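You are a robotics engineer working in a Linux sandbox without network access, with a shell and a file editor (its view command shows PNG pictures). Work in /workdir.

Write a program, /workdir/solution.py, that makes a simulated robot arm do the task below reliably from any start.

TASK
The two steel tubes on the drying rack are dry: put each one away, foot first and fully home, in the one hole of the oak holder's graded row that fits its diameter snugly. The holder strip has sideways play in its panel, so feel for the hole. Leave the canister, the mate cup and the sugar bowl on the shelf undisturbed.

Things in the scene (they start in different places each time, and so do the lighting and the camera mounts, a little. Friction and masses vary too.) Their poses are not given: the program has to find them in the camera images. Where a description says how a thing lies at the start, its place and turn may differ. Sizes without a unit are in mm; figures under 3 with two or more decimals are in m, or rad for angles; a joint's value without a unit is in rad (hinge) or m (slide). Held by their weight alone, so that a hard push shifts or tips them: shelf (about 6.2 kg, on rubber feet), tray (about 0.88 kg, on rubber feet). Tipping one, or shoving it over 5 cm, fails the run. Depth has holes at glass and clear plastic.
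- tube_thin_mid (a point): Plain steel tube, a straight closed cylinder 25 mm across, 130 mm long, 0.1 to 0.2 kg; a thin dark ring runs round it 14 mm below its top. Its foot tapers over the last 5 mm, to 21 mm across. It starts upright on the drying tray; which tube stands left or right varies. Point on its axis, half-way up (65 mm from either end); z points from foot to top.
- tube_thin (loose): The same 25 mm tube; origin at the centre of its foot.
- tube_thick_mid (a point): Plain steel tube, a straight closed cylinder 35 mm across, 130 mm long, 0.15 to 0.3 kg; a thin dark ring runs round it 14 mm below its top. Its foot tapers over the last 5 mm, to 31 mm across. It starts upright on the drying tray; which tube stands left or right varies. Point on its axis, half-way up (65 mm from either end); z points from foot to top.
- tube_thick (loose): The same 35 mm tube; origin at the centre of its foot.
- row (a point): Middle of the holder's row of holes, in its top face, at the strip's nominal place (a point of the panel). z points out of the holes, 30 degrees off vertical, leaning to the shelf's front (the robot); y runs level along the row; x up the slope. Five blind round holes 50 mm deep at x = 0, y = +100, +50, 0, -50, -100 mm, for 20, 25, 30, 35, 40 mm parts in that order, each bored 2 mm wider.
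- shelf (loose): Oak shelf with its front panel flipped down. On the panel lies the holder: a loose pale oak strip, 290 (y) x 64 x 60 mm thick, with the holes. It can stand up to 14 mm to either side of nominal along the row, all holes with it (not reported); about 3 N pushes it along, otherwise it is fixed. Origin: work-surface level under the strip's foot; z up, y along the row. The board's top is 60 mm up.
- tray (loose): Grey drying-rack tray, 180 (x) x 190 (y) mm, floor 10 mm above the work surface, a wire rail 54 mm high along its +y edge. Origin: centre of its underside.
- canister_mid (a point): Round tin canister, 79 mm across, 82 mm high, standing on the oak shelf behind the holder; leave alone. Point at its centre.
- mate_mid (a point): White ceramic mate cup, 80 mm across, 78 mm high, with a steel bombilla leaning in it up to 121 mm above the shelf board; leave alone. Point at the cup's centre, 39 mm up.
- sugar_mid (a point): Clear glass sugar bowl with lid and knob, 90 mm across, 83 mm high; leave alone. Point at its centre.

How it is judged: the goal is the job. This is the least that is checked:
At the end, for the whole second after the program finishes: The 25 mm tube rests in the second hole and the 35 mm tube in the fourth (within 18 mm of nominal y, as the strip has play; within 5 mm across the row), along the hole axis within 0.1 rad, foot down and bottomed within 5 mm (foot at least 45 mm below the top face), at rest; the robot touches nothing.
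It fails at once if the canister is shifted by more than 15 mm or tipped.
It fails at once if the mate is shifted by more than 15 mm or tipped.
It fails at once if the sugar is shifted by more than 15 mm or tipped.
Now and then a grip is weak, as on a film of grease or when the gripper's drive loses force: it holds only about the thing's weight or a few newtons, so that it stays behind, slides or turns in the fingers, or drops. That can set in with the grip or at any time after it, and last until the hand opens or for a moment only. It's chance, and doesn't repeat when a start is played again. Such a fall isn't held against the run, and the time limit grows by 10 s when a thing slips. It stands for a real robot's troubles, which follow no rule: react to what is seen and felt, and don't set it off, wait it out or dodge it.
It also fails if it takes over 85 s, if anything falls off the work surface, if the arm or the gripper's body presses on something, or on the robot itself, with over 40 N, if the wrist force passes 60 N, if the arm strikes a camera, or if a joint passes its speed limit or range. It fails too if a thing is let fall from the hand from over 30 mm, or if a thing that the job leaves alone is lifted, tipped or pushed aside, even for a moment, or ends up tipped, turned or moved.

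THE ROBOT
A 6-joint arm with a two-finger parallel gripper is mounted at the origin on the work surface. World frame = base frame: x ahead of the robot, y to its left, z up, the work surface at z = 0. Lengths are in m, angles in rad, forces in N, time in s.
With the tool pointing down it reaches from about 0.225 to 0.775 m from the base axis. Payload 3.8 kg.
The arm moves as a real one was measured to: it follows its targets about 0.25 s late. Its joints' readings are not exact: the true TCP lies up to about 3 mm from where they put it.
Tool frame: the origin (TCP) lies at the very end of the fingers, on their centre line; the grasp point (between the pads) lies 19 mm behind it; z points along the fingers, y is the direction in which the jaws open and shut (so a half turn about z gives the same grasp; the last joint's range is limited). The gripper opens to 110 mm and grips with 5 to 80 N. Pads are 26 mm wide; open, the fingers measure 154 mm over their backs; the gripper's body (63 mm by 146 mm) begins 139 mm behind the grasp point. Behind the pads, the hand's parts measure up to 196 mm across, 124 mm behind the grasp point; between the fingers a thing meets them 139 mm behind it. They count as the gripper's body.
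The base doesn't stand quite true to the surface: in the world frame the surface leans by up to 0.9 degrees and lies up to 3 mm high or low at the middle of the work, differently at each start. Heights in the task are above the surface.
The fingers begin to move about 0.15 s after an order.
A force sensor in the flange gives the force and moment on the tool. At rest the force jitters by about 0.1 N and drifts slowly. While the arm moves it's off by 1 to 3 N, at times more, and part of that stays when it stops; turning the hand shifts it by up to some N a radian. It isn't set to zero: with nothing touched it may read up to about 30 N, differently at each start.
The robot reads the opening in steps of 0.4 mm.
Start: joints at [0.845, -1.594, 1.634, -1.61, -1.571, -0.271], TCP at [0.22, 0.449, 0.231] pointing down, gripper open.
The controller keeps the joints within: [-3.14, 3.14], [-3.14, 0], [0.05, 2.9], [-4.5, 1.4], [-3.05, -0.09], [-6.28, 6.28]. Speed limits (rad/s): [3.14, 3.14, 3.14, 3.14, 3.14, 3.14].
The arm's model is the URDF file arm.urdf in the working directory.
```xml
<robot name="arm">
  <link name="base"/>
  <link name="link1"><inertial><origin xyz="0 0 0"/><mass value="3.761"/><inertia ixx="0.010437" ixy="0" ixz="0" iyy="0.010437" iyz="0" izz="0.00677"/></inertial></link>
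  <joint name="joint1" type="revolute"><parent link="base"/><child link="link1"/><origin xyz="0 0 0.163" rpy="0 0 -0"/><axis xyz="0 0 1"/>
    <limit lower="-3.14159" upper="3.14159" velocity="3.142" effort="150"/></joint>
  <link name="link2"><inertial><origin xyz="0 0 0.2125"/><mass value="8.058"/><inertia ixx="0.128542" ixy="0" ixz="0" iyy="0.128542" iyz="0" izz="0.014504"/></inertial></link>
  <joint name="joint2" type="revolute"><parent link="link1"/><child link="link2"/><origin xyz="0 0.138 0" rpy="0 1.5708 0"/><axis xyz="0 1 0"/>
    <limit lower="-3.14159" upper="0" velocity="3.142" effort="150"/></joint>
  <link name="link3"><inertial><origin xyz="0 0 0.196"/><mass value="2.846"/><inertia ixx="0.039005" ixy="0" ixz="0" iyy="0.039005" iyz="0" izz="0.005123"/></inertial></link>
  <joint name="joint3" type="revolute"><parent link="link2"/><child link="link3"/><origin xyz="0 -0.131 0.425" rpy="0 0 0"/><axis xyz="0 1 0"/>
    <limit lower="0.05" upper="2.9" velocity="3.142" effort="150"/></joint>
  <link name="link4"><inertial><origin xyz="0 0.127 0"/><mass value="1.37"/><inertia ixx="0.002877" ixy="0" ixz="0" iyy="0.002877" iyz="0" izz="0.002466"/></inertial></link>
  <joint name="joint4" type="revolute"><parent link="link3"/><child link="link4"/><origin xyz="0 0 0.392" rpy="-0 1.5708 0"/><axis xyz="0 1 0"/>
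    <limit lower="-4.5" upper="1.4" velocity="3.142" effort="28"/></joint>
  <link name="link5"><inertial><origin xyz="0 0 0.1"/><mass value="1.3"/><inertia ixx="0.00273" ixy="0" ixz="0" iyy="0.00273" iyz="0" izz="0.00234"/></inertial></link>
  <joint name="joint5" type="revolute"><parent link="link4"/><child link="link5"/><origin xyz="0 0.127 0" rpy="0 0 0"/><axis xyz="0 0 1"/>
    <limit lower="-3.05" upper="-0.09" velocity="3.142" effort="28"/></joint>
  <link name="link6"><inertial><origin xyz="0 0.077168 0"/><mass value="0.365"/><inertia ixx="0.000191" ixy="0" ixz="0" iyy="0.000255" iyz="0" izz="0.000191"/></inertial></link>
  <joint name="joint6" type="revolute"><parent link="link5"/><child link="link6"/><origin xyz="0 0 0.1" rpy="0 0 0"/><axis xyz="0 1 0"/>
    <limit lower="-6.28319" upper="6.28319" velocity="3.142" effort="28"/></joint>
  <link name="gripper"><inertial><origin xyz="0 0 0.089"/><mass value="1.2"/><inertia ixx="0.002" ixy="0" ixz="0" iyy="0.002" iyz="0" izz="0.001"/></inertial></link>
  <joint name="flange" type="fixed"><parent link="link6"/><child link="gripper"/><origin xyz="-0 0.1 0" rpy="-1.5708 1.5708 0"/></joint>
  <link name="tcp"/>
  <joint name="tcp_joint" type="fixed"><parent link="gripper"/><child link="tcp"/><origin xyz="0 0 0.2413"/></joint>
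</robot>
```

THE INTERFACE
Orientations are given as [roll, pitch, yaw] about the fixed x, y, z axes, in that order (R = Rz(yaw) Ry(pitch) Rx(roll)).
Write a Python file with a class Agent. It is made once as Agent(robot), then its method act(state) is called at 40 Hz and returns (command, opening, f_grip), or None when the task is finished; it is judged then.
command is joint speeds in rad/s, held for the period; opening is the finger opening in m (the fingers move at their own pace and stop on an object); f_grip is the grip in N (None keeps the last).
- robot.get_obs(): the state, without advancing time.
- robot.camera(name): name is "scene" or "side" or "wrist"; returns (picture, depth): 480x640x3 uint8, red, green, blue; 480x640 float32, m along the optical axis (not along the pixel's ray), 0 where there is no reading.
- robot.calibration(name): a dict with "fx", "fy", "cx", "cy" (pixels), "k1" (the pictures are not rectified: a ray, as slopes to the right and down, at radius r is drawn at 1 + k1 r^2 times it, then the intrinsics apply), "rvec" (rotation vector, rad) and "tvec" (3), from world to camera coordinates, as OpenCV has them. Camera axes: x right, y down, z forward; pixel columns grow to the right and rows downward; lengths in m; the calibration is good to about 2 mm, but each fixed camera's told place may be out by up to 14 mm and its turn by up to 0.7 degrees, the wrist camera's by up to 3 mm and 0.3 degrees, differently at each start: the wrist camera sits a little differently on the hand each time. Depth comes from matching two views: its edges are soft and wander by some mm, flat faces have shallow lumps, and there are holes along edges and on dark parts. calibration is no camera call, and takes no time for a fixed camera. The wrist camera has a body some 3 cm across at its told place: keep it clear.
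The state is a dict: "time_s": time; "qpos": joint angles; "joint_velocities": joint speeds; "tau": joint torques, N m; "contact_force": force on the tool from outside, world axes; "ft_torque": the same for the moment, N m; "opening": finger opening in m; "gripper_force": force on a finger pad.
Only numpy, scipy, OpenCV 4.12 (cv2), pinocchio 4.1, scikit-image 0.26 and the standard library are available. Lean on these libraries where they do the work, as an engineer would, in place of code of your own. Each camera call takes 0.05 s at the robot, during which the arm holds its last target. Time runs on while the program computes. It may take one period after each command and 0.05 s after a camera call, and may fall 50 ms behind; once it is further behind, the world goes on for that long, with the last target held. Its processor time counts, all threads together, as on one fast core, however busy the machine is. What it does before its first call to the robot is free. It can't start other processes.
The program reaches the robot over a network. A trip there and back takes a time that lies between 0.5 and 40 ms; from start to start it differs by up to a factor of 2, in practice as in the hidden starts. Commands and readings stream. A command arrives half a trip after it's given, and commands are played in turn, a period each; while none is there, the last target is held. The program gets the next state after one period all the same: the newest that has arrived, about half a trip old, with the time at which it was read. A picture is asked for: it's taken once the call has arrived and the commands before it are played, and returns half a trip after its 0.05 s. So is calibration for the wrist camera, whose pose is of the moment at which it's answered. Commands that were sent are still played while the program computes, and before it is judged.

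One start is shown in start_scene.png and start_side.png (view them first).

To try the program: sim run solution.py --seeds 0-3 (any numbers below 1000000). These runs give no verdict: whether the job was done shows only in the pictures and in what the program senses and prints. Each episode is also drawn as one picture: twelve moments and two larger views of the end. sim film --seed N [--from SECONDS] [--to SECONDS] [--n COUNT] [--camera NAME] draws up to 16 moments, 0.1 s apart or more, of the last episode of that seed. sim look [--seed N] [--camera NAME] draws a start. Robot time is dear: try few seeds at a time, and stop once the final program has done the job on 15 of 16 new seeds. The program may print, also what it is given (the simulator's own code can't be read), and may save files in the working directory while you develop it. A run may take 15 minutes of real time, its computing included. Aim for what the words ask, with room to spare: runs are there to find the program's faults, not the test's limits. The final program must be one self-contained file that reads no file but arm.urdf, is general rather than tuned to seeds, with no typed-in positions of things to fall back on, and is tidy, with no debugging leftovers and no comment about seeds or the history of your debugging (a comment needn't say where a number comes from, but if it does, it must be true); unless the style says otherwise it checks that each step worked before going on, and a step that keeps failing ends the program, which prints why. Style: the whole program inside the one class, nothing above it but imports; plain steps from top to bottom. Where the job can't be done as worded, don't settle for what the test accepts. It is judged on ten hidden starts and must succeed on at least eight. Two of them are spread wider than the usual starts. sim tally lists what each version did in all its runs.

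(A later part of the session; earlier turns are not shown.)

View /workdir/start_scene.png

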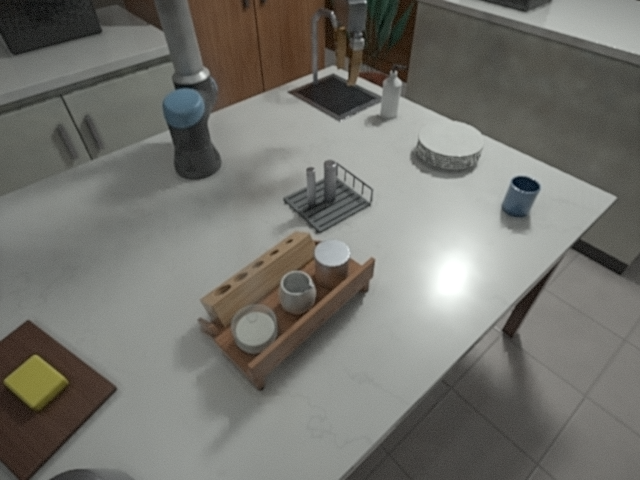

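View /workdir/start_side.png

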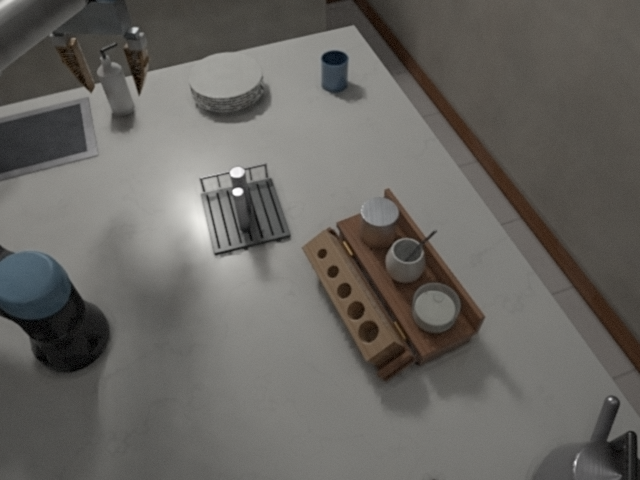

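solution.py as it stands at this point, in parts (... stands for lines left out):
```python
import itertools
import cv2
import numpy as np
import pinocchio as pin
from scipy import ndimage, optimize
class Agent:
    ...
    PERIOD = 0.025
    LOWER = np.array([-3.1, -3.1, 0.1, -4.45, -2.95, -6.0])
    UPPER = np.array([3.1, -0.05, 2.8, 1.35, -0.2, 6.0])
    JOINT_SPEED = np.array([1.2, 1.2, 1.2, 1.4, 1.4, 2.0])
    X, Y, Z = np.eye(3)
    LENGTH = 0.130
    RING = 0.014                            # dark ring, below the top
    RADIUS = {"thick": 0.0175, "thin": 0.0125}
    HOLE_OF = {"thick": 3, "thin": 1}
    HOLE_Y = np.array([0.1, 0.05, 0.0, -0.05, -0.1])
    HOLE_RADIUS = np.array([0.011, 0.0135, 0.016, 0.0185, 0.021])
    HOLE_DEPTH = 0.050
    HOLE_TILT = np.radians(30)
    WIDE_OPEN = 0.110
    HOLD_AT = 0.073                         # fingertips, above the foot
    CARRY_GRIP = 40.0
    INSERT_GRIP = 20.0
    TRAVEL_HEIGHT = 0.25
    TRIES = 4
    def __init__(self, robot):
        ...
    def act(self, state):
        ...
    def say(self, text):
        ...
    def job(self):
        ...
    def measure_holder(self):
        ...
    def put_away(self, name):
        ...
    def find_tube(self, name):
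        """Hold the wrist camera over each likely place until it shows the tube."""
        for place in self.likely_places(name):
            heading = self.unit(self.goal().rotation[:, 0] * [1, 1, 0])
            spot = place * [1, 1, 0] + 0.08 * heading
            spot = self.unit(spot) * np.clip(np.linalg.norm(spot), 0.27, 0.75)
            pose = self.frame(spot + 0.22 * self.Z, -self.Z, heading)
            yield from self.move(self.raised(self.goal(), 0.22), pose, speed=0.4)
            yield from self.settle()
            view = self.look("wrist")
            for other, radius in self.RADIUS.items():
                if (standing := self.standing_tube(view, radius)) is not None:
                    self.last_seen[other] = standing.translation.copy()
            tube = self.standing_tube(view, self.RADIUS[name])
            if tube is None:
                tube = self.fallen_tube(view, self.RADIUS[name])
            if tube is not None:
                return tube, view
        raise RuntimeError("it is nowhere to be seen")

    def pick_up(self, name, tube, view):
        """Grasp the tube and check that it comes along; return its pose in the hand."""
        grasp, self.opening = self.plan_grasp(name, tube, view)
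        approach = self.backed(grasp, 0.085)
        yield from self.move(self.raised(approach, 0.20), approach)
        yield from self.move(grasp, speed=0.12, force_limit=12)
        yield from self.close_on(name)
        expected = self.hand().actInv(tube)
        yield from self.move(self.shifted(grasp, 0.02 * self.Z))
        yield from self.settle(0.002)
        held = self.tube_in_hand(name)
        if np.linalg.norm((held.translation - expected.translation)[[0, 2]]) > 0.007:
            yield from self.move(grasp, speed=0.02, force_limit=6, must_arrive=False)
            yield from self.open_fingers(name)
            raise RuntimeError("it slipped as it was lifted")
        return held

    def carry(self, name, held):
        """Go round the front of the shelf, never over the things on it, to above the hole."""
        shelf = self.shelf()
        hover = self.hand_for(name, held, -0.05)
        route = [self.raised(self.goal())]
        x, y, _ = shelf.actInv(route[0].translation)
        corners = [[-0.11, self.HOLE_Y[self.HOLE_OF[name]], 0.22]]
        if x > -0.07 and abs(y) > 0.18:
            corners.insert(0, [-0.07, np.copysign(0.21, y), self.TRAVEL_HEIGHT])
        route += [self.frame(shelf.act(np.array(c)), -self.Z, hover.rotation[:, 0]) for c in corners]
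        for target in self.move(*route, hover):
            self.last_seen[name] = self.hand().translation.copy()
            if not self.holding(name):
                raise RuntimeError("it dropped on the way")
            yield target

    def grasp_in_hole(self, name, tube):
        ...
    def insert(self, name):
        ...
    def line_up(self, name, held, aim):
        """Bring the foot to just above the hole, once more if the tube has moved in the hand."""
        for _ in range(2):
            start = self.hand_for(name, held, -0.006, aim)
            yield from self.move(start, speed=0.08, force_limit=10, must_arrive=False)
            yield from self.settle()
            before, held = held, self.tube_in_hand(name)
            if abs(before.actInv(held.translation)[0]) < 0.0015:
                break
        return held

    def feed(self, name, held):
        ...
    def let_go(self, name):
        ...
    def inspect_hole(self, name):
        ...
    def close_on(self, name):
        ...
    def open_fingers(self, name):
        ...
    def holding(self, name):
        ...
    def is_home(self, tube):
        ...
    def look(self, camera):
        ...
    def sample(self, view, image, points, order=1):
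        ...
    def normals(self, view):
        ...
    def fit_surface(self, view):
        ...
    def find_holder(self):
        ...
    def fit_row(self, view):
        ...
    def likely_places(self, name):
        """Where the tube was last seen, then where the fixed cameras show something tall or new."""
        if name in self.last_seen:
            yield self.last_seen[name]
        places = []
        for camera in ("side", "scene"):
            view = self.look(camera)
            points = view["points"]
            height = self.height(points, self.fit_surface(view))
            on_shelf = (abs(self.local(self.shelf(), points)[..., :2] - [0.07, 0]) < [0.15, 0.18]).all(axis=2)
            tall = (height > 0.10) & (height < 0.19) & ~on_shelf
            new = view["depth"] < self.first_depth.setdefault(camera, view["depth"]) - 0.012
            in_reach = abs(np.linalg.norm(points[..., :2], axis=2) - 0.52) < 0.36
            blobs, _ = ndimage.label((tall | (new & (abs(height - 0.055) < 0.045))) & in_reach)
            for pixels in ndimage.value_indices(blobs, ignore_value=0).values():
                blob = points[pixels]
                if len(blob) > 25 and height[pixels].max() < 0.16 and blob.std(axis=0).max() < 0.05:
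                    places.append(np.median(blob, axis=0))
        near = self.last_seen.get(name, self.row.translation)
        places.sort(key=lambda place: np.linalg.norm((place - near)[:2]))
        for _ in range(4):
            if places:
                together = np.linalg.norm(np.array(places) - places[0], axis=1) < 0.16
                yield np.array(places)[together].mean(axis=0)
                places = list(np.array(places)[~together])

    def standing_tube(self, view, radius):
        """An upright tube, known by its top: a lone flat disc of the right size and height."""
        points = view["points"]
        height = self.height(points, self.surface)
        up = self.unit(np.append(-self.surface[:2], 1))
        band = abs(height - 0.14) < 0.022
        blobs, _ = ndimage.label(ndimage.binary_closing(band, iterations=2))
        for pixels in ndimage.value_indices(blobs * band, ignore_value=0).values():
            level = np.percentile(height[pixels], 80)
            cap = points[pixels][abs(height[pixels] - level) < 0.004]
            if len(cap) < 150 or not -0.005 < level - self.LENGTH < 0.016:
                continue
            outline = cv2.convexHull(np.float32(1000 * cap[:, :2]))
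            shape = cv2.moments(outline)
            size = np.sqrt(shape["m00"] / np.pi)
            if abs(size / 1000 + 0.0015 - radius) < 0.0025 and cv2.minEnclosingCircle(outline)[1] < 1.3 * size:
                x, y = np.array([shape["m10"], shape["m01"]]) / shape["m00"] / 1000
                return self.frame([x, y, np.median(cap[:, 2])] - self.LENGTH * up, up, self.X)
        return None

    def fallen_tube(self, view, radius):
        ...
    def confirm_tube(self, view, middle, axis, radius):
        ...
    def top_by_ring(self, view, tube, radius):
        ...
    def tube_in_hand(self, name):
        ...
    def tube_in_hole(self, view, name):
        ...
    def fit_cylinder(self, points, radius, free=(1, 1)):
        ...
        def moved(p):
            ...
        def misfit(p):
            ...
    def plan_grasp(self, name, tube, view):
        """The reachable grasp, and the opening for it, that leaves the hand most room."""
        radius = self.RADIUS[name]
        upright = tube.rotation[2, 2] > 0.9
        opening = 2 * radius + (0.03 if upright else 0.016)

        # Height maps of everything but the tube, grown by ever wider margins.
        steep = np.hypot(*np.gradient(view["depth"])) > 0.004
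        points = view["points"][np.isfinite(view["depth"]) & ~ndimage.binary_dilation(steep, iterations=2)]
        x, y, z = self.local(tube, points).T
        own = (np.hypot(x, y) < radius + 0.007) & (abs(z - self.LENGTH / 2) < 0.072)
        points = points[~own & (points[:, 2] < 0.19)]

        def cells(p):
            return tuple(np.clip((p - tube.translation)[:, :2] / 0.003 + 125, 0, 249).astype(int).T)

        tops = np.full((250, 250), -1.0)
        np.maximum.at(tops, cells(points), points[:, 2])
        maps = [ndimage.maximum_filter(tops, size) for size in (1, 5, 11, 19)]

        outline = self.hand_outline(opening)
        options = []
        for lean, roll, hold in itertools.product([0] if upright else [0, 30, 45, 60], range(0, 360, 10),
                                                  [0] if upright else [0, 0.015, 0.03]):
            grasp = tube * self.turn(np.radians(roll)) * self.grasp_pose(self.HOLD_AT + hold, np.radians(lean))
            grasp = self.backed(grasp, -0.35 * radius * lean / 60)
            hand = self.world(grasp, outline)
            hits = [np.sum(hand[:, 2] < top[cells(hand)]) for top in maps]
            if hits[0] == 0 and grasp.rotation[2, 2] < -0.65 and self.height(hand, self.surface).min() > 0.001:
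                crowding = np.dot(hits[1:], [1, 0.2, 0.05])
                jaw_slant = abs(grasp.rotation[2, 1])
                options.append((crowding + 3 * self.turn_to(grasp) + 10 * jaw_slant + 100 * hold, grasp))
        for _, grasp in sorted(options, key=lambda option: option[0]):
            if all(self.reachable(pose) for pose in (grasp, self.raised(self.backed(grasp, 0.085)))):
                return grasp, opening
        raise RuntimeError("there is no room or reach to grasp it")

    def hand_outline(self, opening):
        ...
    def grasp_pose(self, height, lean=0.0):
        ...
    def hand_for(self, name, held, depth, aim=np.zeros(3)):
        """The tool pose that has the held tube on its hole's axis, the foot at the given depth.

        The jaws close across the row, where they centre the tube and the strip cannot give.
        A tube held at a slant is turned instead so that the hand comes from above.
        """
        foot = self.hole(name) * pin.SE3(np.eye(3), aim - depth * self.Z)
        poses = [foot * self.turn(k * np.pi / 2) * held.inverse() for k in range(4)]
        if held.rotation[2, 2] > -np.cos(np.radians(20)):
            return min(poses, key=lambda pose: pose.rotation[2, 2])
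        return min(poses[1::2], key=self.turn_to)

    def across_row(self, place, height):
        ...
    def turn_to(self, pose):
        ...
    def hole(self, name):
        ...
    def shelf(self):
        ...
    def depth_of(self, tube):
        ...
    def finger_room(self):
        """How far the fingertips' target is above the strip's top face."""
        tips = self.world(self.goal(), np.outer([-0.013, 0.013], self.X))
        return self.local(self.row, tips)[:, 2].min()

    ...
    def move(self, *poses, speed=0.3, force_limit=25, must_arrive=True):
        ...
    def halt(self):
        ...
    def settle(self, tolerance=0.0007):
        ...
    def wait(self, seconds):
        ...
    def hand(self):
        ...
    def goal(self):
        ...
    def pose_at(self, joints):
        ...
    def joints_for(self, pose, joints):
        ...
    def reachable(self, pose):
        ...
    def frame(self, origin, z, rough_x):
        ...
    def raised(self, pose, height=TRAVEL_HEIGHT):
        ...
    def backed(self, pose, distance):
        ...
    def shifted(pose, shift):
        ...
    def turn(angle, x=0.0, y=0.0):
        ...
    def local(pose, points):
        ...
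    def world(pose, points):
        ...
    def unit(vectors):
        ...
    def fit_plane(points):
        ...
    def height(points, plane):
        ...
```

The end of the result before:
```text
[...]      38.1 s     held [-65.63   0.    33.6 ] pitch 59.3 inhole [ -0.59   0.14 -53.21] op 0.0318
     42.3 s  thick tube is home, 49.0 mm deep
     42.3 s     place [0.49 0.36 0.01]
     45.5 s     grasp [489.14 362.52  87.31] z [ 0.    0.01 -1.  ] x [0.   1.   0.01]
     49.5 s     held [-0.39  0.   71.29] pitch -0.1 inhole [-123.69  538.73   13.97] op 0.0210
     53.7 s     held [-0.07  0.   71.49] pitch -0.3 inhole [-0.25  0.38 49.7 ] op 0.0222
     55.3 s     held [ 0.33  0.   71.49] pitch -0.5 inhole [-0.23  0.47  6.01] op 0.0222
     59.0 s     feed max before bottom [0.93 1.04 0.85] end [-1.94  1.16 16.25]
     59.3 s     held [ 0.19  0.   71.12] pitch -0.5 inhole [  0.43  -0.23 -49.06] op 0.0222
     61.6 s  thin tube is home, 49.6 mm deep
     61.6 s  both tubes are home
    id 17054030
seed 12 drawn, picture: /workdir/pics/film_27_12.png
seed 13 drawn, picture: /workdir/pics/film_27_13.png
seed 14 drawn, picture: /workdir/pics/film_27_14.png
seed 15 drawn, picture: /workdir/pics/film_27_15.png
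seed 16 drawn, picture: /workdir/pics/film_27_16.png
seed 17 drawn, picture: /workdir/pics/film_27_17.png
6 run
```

```bash
cd /workdir; sim film --seed 12 --from 34.9 --to 36.4 --n 16 --camera side; ls -t pics | head -1; cp pics/$(ls -t pics | head -1) m.png; python3 -c "
import cv2,numpy as np
cv2.imwrite('m2.png',np.vstack([cv2.imread(f'pics/film_27_{s}.png')[675:] for s in (12,13,15)]))"
```

View /workdir/m.png

View /workdir/m2.png

```text
picture: /workdir/pics/part_0_12.png
part_0_12.png
```

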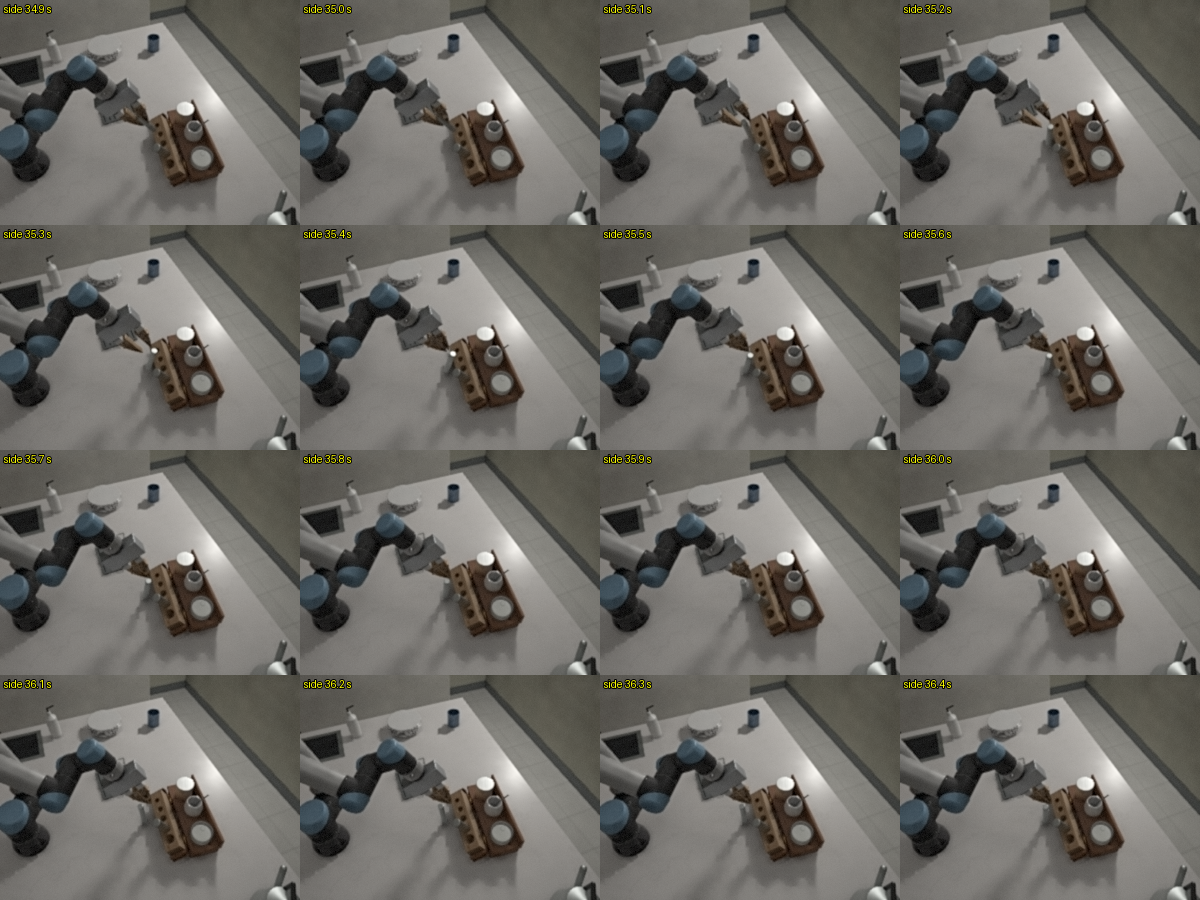

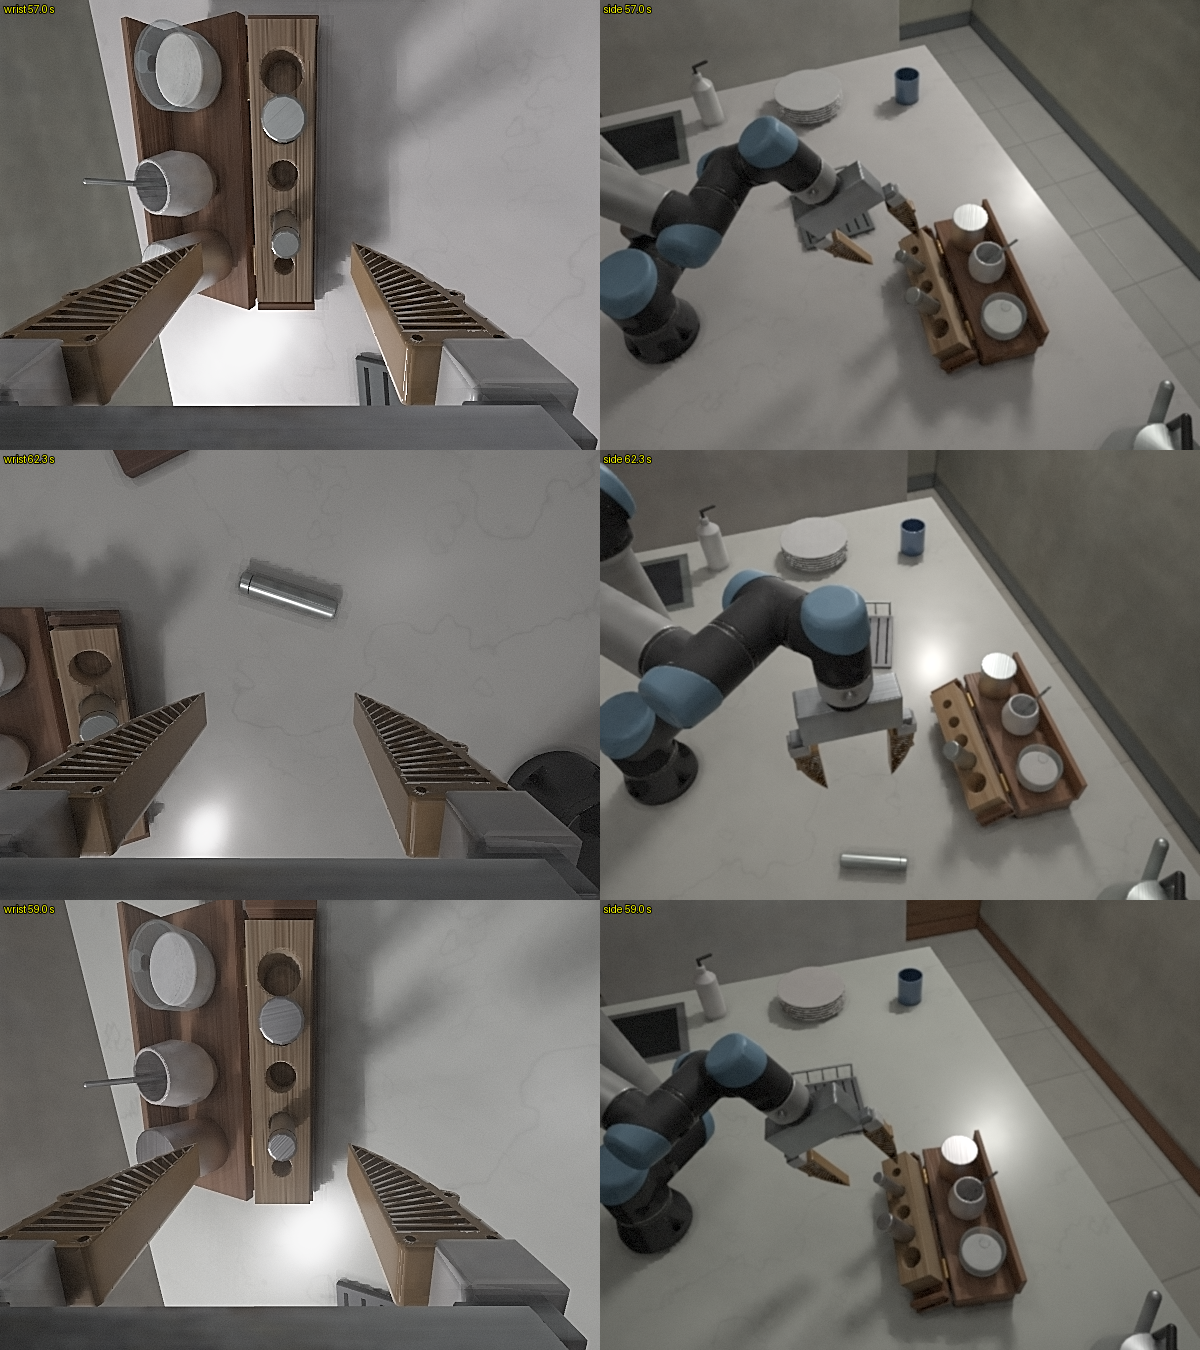

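```bash
cd /workdir; python3 - <<'E'
s=open('solution.py').read()
def rep(a,b):
    global s
    assert s.count(a)==1,a
    s=s.replace(a,b)
rep('''            tube = self.standing_tube(view, self.RADIUS[name])
            if tube is None:
                tube = self.fallen_tube(view, self.RADIUS[name])
            if tube is not None:
                return tube, view
        raise RuntimeError("it is nowhere to be seen")
''','''            tube = self.standing_tube(view, self.RADIUS[name])
            if tube is None:
                tube, view = yield from self.watch_fallen(name, view)
            if tube is not None:
                return tube, view
        # On the next search the fingers will hide other places.
        yield from self.move(self.goal() * self.turn(np.copysign(np.pi / 2, -self.target[5])))
        raise RuntimeError("it is nowhere to be seen")

    def watch_fallen(self, name, view):
        """The fallen tube once it has stopped rolling (or None), and the picture that shows it."""
        tube = self.fallen_tube(view, self.RADIUS[name])
        for _ in range(10):
            if tube is None:
                break
            self.last_seen[name] = tube.act(self.LENGTH / 2 * self.Z)
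            yield from self.wait(0.3)
            view = self.look("wrist")
            before, tube = tube, self.fallen_tube(view, self.RADIUS[name])
            if tube is not None and (abs(before.actInv(tube.translation)) < [0.001, 0.001, 0.004]).all():
                return tube, view
        return None, view
''')
rep('''        yield from self.move(grasp, speed=0.12, force_limit=12)
        yield from self.close_on(name)
        expected''','''        if self.height(grasp.translation, self.surface) > 0.05:
            yield from self.move(grasp, speed=0.12, force_limit=12)
        else:
            # Beside a lying tube the fingertips may touch down first.
            yield from self.move(self.backed(grasp, 0.007), speed=0.12, force_limit=12)
            yield from self.settle(0.002)
            yield from self.move(grasp, speed=0.012, force_limit=5, must_arrive=False)
        yield from self.close_on(name)
        expected''')
rep("points = points[~own & (points[:, 2] < 0.19)]","points = points[~own & (self.height(points, self.surface) > 0.006) & (points[:, 2] < 0.2)]")
rep('''        for lean, roll, hold in itertools.product([0] if upright else [0, 30, 45, 60], range(0, 360, 10),
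                                                  [0] if upright else [0, 0.015, 0.03]):
            grasp = tube * self.turn(np.radians(roll)) * self.grasp_pose(self.HOLD_AT + hold, np.radians(lean))
            grasp = self.backed(grasp, -0.35 * radius * lean / 60)
            hand = self.world(grasp, outline)
            hits = [np.sum(hand[:, 2] < top[cells(hand)]) for top in maps]
            if hits[0] == 0 and grasp.rotation[2, 2] < -0.65 and self.height(hand, self.surface).min() > 0.001:
                crowding = np.dot(hits[1:], [1, 0.2, 0.05])
                jaw_slant = abs(grasp.rotation[2, 1])
                options.append((crowding + 3 * self.turn_to(grasp) + 10 * jaw_slant + 100 * hold, grasp))
''','''        # The tool's lean off the tube's axis, its shift towards the top, its reach past the axis.
        variants = [[0]] * 3 if upright else [np.radians([30, 45, 60]), [0, 0.015, 0.03], [0.004, 0.002, 0]]
        for roll, lean, shift, bite in itertools.product(np.radians(range(0, 360, 10)), *variants):
            grasp = self.backed(tube * self.turn(roll) * self.grasp_pose(self.HOLD_AT + shift, lean), -bite)
            if grasp.rotation[2, 2] > -0.65:
                continue
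            hand = self.world(grasp, outline)
            hits = [np.sum(hand[:, 2] < top[cells(hand)]) for top in maps]
            if hits[0] == 0 and self.height(hand, self.surface).min() > 0.001:
                crowding = np.dot(hits[1:], [1, 0.2, 0.05])
                awkward = 10 * abs(grasp.rotation[2, 1]) + 5 * lean + 100 * shift - 1000 * bite
                options.append((crowding + awkward + 3 * self.turn_to(grasp), grasp))
''')
rep('''        A tube held at a slant is turned instead so that the hand comes from above.
''','''        A tube held at a slant is turned instead so that the hand comes from above, reach allowing.
''')
rep('''        poses = [foot * self.turn(k * np.pi / 2) * held.inverse() for k in range(4)]
        if held.rotation[2, 2] > -np.cos(np.radians(20)):
            return min(poses, key=lambda pose: pose.rotation[2, 2])
        return min(poses[1::2], key=self.turn_to)
''','''        poses = {roll: foot * self.turn(np.radians(roll)) * held.inverse() for roll in range(0, 360, 15)}
        if held.rotation[2, 2] < -np.cos(np.radians(25)):
            return min(poses[90], poses[270], key=self.turn_to)
        for pose in sorted(poses.values(), key=lambda pose: pose.rotation[2, 2] + 0.01 * self.turn_to(pose)):
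            seated = self.shifted(pose, (depth - self.HOLE_DEPTH) * foot.rotation[:, 2])
            if pose.rotation[2, 2] < -0.55 and self.reachable(self.backed(seated, 0.11)):
                return pose
        raise RuntimeError(f"the hole is out of reach with the {name} tube held as it is")
''')
rep('''        tips = self.world(self.goal(), np.outer([-0.013, 0.013], self.X))
        return self.local(self.row, tips)[:, 2].min()''','''        tips = self.world(self.goal(), np.outer([-0.012, 0.012], self.X))
        return self.local(self.row, tips)[:, 2].min()''') if False else None
rep('''            on_shelf = (abs(self.local(self.shelf(), points)[..., :2] - [0.07, 0]) < [0.15, 0.18]).all(axis=2)
''','''            x, y, _ = np.moveaxis(self.local(self.shelf(), points), 2, 0)
            on_shelf = (-0.08 < x) & (x < 0.27) & (-0.24 < y) & (y < 0.18)
''')
rep('''            if abs(size / 1000 + 0.0015 - radius) < 0.0025 and cv2.minEnclosingCircle(outline)[1] < 1.3 * size:
''','''            extent = cv2.minEnclosingCircle(outline)[1]
            if abs(size + 1.5 - 1000 * radius) < 2.5 and extent < 1000 * radius + 2.5:
''')
rep('''            start = self.hand_for(name, held, -0.006, aim)
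            yield from self.move(start, speed=0.08, force_limit=10, must_arrive=False)
''','''            start = self.hand_for(name, held, -0.006, aim)
            yield from self.while_holding(name, self.move(start, speed=0.08, force_limit=10, must_arrive=False))
''')
rep('''        for target in self.move(*route, hover):
            self.last_seen''','''        yield from self.while_holding(name, self.move(*route, hover))

    def while_holding(self, name, step):
        for target in step:
            self.last_seen''')
open('solution.py','w').write(s)
E
sed 's/^\( *\)extent = cv2.minEnclosingCircle(outline)\[1\]/&; size<22 and radius>.015 and self.say(f"   cap {size:.1f} {extent:.1f} {level:.4f}")/' solution.py > base.py
cat base.py devtail.py droptail.py > drop.py; rm d/run_*; (sim run drop.py --seeds 13-14; sim run drop.py --seeds 18-23) > o.txt; grep -v ' row \|held\|gf\| cap ' o.txt; grep ' cap ' o.txt | awk '{print $4,$5,$6}' | sort -u | tr '\n' ';'
```

```text
seed 13: ran (81.08 s, 4.03 s of it while the program computed)
  peaks (forces smoothed over 0.04 s; joint_speed as a share of its limit): {'wrist_N': 22.09, 'joint_speed': 0.63}
  printed:
      6.1 s     place [0.53 0.24 0.13]
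      8.9 s     grasp [572.65 277.53  83.82] z [-0.01 -0.   -1.  ] x [ 0.  1. -0.]
     22.2 s     feed max before bottom [0.95 1.06 1.19] end [-2.5   1.17 14.97]
     24.9 s  thick tube is home, 49.2 mm deep
     24.9 s     place [0.47 0.19 0.01]
     27.5 s     grasp [466.84 193.53  85.13] z [-0.01 -0.   -1.  ] x [ 0.17  0.98 -0.  ]
     31.5 s     TEST drop thin after 2.2
     33.9 s  thin tube: it dropped on the way
     35.6 s     place [ 0.55 -0.12  0.2 ]
     37.5 s     fallen None
     37.5 s     place [ 0.41 -0.24  0.03]
     39.6 s     fallen (array([ 322.82, -250.18,   14.27]), array([ 0.94, -0.35, -0.01]))
     40.1 s     fallen (array([ 321.25, -250.71,   14.42]), array([ 0.94, -0.34, -0.01]))
     40.6 s     fallen (array([ 322.22, -249.93,   14.44]), array([ 0.94, -0.35, -0.01]))
     41.1 s     fallen (array([ 322.17, -249.81,   14.35]), array([ 0.94, -0.35, -0.01]))
     41.1 s     grasp [ 390.44 -275.65   13.42] z [-0.45  0.25 -0.86] x [ 0.82 -0.26 -0.51]
     47.2 s  thin tube: it slipped out of the fingers
     48.6 s     place [ 0.38 -0.27  0.01]
     50.5 s     fallen (array([ 321.54, -249.32,   14.07]), array([ 0.93, -0.35, -0.02]))
     51.0 s     fallen (array([ 321.97, -249.44,   14.35]), array([ 0.93, -0.35, -0.02]))
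     51.0 s     grasp [ 389.21 -275.02   11.01] z [-0.5   0.16 -0.85] x [ 0.79 -0.32 -0.52]
     56.7 s  thin tube: it slipped out of the fingers
     58.1 s     place [ 0.38 -0.27  0.01]
     59.9 s     fallen (array([ 321.35, -250.03,   13.87]), array([ 0.93, -0.36, -0.01]))
     60.5 s     fallen (array([ 321.51, -250.85,   13.76]), array([ 0.94, -0.34, -0.01]))
     60.5 s     grasp [ 389.08 -275.66   11.19] z [-0.49  0.15 -0.86] x [ 0.8  -0.31 -0.51]
     75.4 s     feed max before bottom [0.77 1.28 0.93] end [-0.35 -0.63  0.38]
     79.4 s  thin tube is home, 49.8 mm deep
     79.4 s  both tubes are home
    id 17254431
seed 14: ran (72.29 s, 4.23 s of it while the program computed)
  peaks (forces smoothed over 0.04 s; joint_speed as a share of its limit): {'wrist_N': 18.56, 'joint_speed': 0.63}
  printed:
      6.5 s     place [ 0.8  -0.05  0.11]
      9.1 s     fallen None
      9.1 s     place [0.54 0.39 0.12]
     11.9 s     grasp [583.01 404.13  79.01] z [ 0.01 -0.01 -1.  ] x [ 0.64  0.77 -0.  ]
     16.0 s     TEST drop thick after 2.5
     18.7 s  thick tube: it dropped on the way
     19.2 s     place [ 0.54 -0.05  0.25]
     20.6 s     fallen None
     20.6 s     place [ 0.45 -0.19  0.03]
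     22.9 s     fallen (array([ 497.08, -139.58,   15.19]), array([-0.63, -0.78,  0.01]))
     23.4 s     fallen (array([ 498.17, -139.36,   15.5 ]), array([-0.63, -0.77,  0.01]))
     23.4 s     grasp [ 453.7  -193.66   13.24] z [ 0.46  0.53 -0.71] x [-0.44 -0.56 -0.7 ]
     38.7 s     feed max before bottom [2.46 1.28 0.99] end [-2.98  2.93 11.32]
     42.5 s  thick tube is home, 49.0 mm deep
     42.5 s     place [0.51 0.38 0.01]
     45.9 s     grasp [513.52 375.93  78.62] z [ 0.01 -0.01 -1.  ] x [-0.17  0.98 -0.01]
     52.0 s  thin tube: it slipped as it was lifted
     52.9 s     place [0.51 0.38 0.01]
     54.3 s     grasp [514.18 376.09  78.48] z [ 0.01 -0.01 -1.  ] x [-0.17  0.98 -0.01]
     67.9 s     feed max before bottom [0.97 0.95 0.9 ] end [-1.11  0.98 13.85]
     70.7 s  thin tube is home, 49.4 mm deep
     70.7 s  both tubes are home
    id 17254398
seed 13 drawn, picture: /workdir/pics/film_29_13.png
seed 14 drawn, picture: /workdir/pics/film_29_14.png
2 run
seed 18: ran (69.6 s, 3.7 s of it while the program computed)
  peaks (forces smoothed over 0.04 s; joint_speed as a share of its limit): {'wrist_N': 22.25, 'joint_speed': 0.63}
  printed:
      6.3 s     place [0.61 0.2  0.13]
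      9.2 s     grasp [623.45 191.39  86.32] z [ 0.01  0.   -1.  ] x [-0.77  0.64 -0.01]
     13.5 s     TEST drop thick after 1.5
     15.2 s  thick tube: it dropped on the way
     15.7 s     place [0.58 0.01 0.24]
     17.1 s     fallen (array([521.82, -27.71,  18.95]), array([-0.07, -1.  , -0.  ]))
     17.6 s     fallen (array([512.59, -26.75,  19.29]), array([-0.08, -1.  , -0.01]))
     18.1 s     fallen (array([505.39, -26.5 ,  19.03]), array([-0.06, -1.  , -0.01]))
     18.6 s     fallen (array([507.18, -26.47,  18.99]), array([-0.07, -1.  , -0.01]))
     19.0 s     fallen (array([508.34, -26.72,  19.06]), array([-0.07, -1.  , -0.01]))
     19.5 s     fallen (array([511.23, -26.92,  18.86]), array([-0.07, -1.  , -0.01]))
     20.0 s     fallen (array([510.8 , -27.13,  19.13]), array([-0.06, -1.  , -0.01]))
     20.0 s     grasp [506.55 -97.15  15.64] z [ 0.08  0.71 -0.7 ] x [-0.01 -0.7  -0.71]
     28.6 s  thick tube: it slipped as it was lifted
     29.5 s     place [ 0.51 -0.09  0.02]
     31.4 s     fallen (array([510.41, -28.61,  19.37]), array([-0.06, -1.  , -0.01]))
     32.0 s     fallen (array([510.19, -29.22,  19.45]), array([-0.06, -1.  , -0.01]))
     32.0 s     grasp [ 506.64 -100.09   15.26] z [ 0.15  0.5  -0.85] x [ 0.02 -0.86 -0.5 ]
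     46.2 s     feed max before bottom [0.97 1.   0.66] end [-0.31  0.22 -0.3 ]
     50.1 s  thick tube is home, 49.1 mm deep
     50.1 s     place [0.56 0.21 0.01]
     52.4 s     grasp [563.12 214.41  86.36] z [ 0.01  0.   -1.  ] x [-0.17 -0.98 -0.  ]
     65.3 s     feed max before bottom [1.28 0.89 1.05] end [-0.96  0.91 16.28]
     67.9 s  thin tube is home, 49.5 mm deep
     67.9 s  both tubes are home
    id 17386674
seed 19: ran (60.36 s, 2.43 s of it while the program computed)
  peaks (forces smoothed over 0.04 s; joint_speed as a share of its limit): {'wrist_N': 22.56, 'joint_speed': 0.63}
  printed:
      6.1 s     place [0.58 0.22 0.13]
      9.1 s     grasp [618.62 217.96  84.24] z [ 0.01  0.   -1.  ] x [0.94 0.34 0.01]
     22.7 s     feed max before bottom [1.21 1.11 0.8 ] end [-2.14  1.23 15.01]
     25.3 s  thick tube is home, 49.7 mm deep
     25.3 s     place [0.56 0.23 0.01]
     28.1 s     grasp [554.8  230.18  83.83] z [ 0.01  0.   -1.  ] x [0.17 0.98 0.  ]
     32.1 s     TEST drop thin after 3.3
     35.7 s  thin tube: it slipped out of the fingers
     37.1 s     place [ 0.47 -0.15  0.19]
     38.9 s     fallen (array([318.02, -33.01,   9.69]), array([1.  , 0.02, 0.01]))
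     39.5 s     fallen (array([318.27, -32.61,   9.66]), array([1.  , 0.02, 0.01]))
     39.5 s     grasp [390.27 -31.09   8.57] z [-0.49  0.07 -0.87] x [ 0.87  0.06 -0.49]
     55.0 s     feed max before bottom [0.99 0.94 1.34] end [-0.29 -0.54  0.12]
     58.8 s  thin tube is home, 50.2 mm deep
     58.8 s  both tubes are home
    id 17386700
seed 20: ran (58.59 s, 2.66 s of it while the program computed)
  peaks (forces smoothed over 0.04 s; joint_speed as a share of its limit): {'wrist_N': 20.87, 'joint_speed': 0.63}
  printed:
      6.4 s     place [0.54 0.26 0.12]
      9.4 s     grasp [539.89 288.75  78.51] z [ 0.01 -0.01 -1.  ] x [ 0.    1.   -0.01]
     22.9 s     feed max before bottom [1.15 1.36 1.07] end [-2.9   0.85 14.38]
     25.6 s  thick tube is home, 48.8 mm deep
     25.6 s     place [0.53 0.22 0.01]
     28.4 s     grasp [532.   222.99  79.05] z [ 0.01 -0.01 -1.  ] x [ 0.    1.   -0.01]
     32.5 s     TEST drop thin after 1.0
     33.7 s  thin tube: it dropped on the way
     34.2 s     place [0.53 0.19 0.24]
     35.5 s     fallen None
     35.5 s     place [0.52 0.05 0.01]
     37.3 s     fallen (array([527.63, 124.2 ,   7.93]), array([-0.14, -0.99,  0.01]))
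     37.8 s     fallen (array([527.26, 124.61,   8.68]), array([-0.14, -0.99,  0.  ]))
     37.8 s     grasp [517.5   53.26   7.22] z [ 0.09  0.49 -0.87] x [-0.1  -0.86 -0.5 ]
     53.1 s     feed max before bottom [1.05 0.75 1.27] end [-0.32  0.28  0.21]
     57.0 s  thin tube is home, 49.2 mm deep
     57.0 s  both tubes are home
    id 17386515
seed 21: ran (53.18 s, 3.73 s of it while the program computed)
  peaks (forces smoothed over 0.04 s; joint_speed as a share of its limit): {'wrist_N': 22.1, 'joint_speed': 0.63}
  printed:
      6.4 s     place [0.47 0.26 0.12]
      9.4 s     grasp [495.12 258.42  83.59] z [-0.02 -0.01 -1.  ] x [-0.5   0.87 -0.  ]
     22.8 s     feed max before bottom [1.02 0.84 1.17] end [-3.01  0.57 14.09]
     25.5 s  thick tube is home, 49.5 mm deep
     25.5 s     place [0.43 0.29 0.01]
     28.5 s     grasp [434.84 289.57  84.34] z [-0.02 -0.01 -1.  ] x [ 0.17  0.98 -0.01]
     32.5 s     TEST drop thin after 2.3
     35.0 s  thin tube: it dropped on the way
     37.0 s     place [ 0.4  -0.13  0.22]
     38.7 s     fallen None
     38.7 s     place [ 0.43 -0.28  0.04]
     40.6 s     fallen (array([ 401.24, -216.68,   17.47]), array([ 0.1 , -0.99,  0.01]))
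     41.2 s     fallen (array([ 401.66, -216.95,   17.54]), array([ 0.09, -1.  ,  0.01]))
     41.2 s  thin tube: there is no room or reach to grasp it
     43.2 s     place [ 0.41 -0.28  0.02]
     44.9 s     fallen (array([ 401.09, -216.29,   18.04]), array([ 0.11, -0.99, -0.  ]))
     45.6 s     fallen (array([ 401.32, -216.18,   17.95]), array([ 0.1 , -0.99,  0.  ]))
     45.6 s  thin tube: there is no room or reach to grasp it
     47.4 s     place [ 0.41 -0.28  0.02]
     49.1 s     fallen (array([ 400.82, -216.44,   18.12]), array([ 0.11, -0.99,  0.  ]))
     49.7 s     fallen (array([ 401.83, -216.81,   18.27]), array([ 0.1, -1. , -0. ]))
     49.7 s  thin tube: there is no room or reach to grasp it
     51.6 s  giving up: the thin tube is not home after 4 tries
    id 17386616
seed 22: ran (54.53 s, 1.99 s of it while the program computed)
  peaks (forces smoothed over 0.04 s; joint_speed as a share of its limit): {'wrist_N': 21.05, 'joint_speed': 0.63}
  printed:
      6.4 s     place [0.56 0.31 0.12]
      9.8 s     grasp [583.21 292.42  77.58] z [-0.01 -0.01 -1.  ] x [ 0.    1.   -0.01]
     23.6 s     feed max before bottom [0.75 0.7  0.89] end [-1.81  1.88 13.6 ]
     26.4 s  thick tube is home, 49.7 mm deep
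     26.4 s     place [0.55 0.36 0.  ]
     29.8 s     grasp [554.27 362.08  77.45] z [-0.01 -0.01 -1.  ] x [ 0.    1.   -0.01]
     33.8 s     TEST drop thin after 0.7
     34.8 s  thin tube: it dropped on the way
     35.3 s     place [0.56 0.36 0.2 ]
     36.5 s     grasp [555.14 359.93  77.55] z [-0.01 -0.01 -1.  ] x [ 0.    1.   -0.01]
     50.1 s     feed max before bottom [1.44 0.92 1.24] end [-1.73  0.9  14.02]
     52.9 s  thin tube is home, 49.8 mm deep
     52.9 s  both tubes are home
    id 17457988
seed 23: ran (60.03 s, 2.48 s of it while the program computed)
  peaks (forces smoothed over 0.04 s; joint_speed as a share of its limit): {'wrist_N': 25.86, 'joint_speed': 0.63}
  printed:
      6.1 s     place [0.55 0.26 0.12]
      9.1 s     grasp [586.87 292.16  82.75] z [ 0.   -0.01 -1.  ] x [ 0.87  0.5  -0.  ]
     22.6 s     feed max before bottom [0.97 1.13 1.12] end [-3.17  0.59 16.86]
     25.2 s  thick tube is home, 49.2 mm deep
     25.2 s     place [0.55 0.24 0.01]
     28.0 s     grasp [544.61 239.82  83.05] z [ 0.   -0.01 -1.  ] x [ 0.17  0.98 -0.01]
     32.0 s     TEST drop thin after 2.5
     35.4 s  thin tube: it slipped out of the fingers
     36.9 s     place [ 0.42 -0.08  0.2 ]
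     38.7 s     fallen (array([258.91, -55.06,  13.89]), array([ 0.98, -0.2 ,  0.  ]))
     39.2 s     fallen (array([259.95, -55.06,  14.15]), array([ 0.98, -0.21, -0.  ]))
     39.2 s     grasp [330.39 -69.93  12.28] z [-0.49  0.09 -0.86] x [ 0.84 -0.19 -0.5 ]
     54.7 s     feed max before bottom [1.06 0.79 1.39] end [ 0.05 -0.57  0.85]
     58.4 s  thin tube is home, 49.8 mm deep
     58.4 s  both tubes are home
    id 17462774
seed 18 drawn, picture: /workdir/pics/film_35_18.png
seed 19 drawn, picture: /workdir/pics/film_35_19.png
seed 20 drawn, picture: /workdir/pics/film_35_20.png
seed 21 drawn, picture: /workdir/pics/film_35_21.png
seed 22 drawn, picture: /workdir/pics/film_35_22.png
seed 23 drawn, picture: /workdir/pics/film_35_23.png
6 run
10.1 11.2 0.1424;10.3 11.3 0.1426;10.5 11.2 0.1408;10.5 11.3 0.1385;10.5 11.6 0.1408;10.6 11.4 0.1436;10.7 11.3 0.1424;10.7 11.4 0.1386;10.7 11.4 0.1412;10.8 11.5 0.1437;11.0 11.5 0.1412;11.1 11.9 0.1417;11.2 11.9 0.1405;11.2 12.3 0.1409;11.3 12.3 0.1415;14.9 29.2 0.1453;15.5 28.5 0.1334;15.8 16.5 0.1404;15.9 16.9 0.1410;15.9 17.2 0.1425;16.0 16.9 0.1431;16.0 17.0 0.1408;16.0 17.1 0.1409;16.0 17.2 0.1386;16.1 17.9 0.1418;
```

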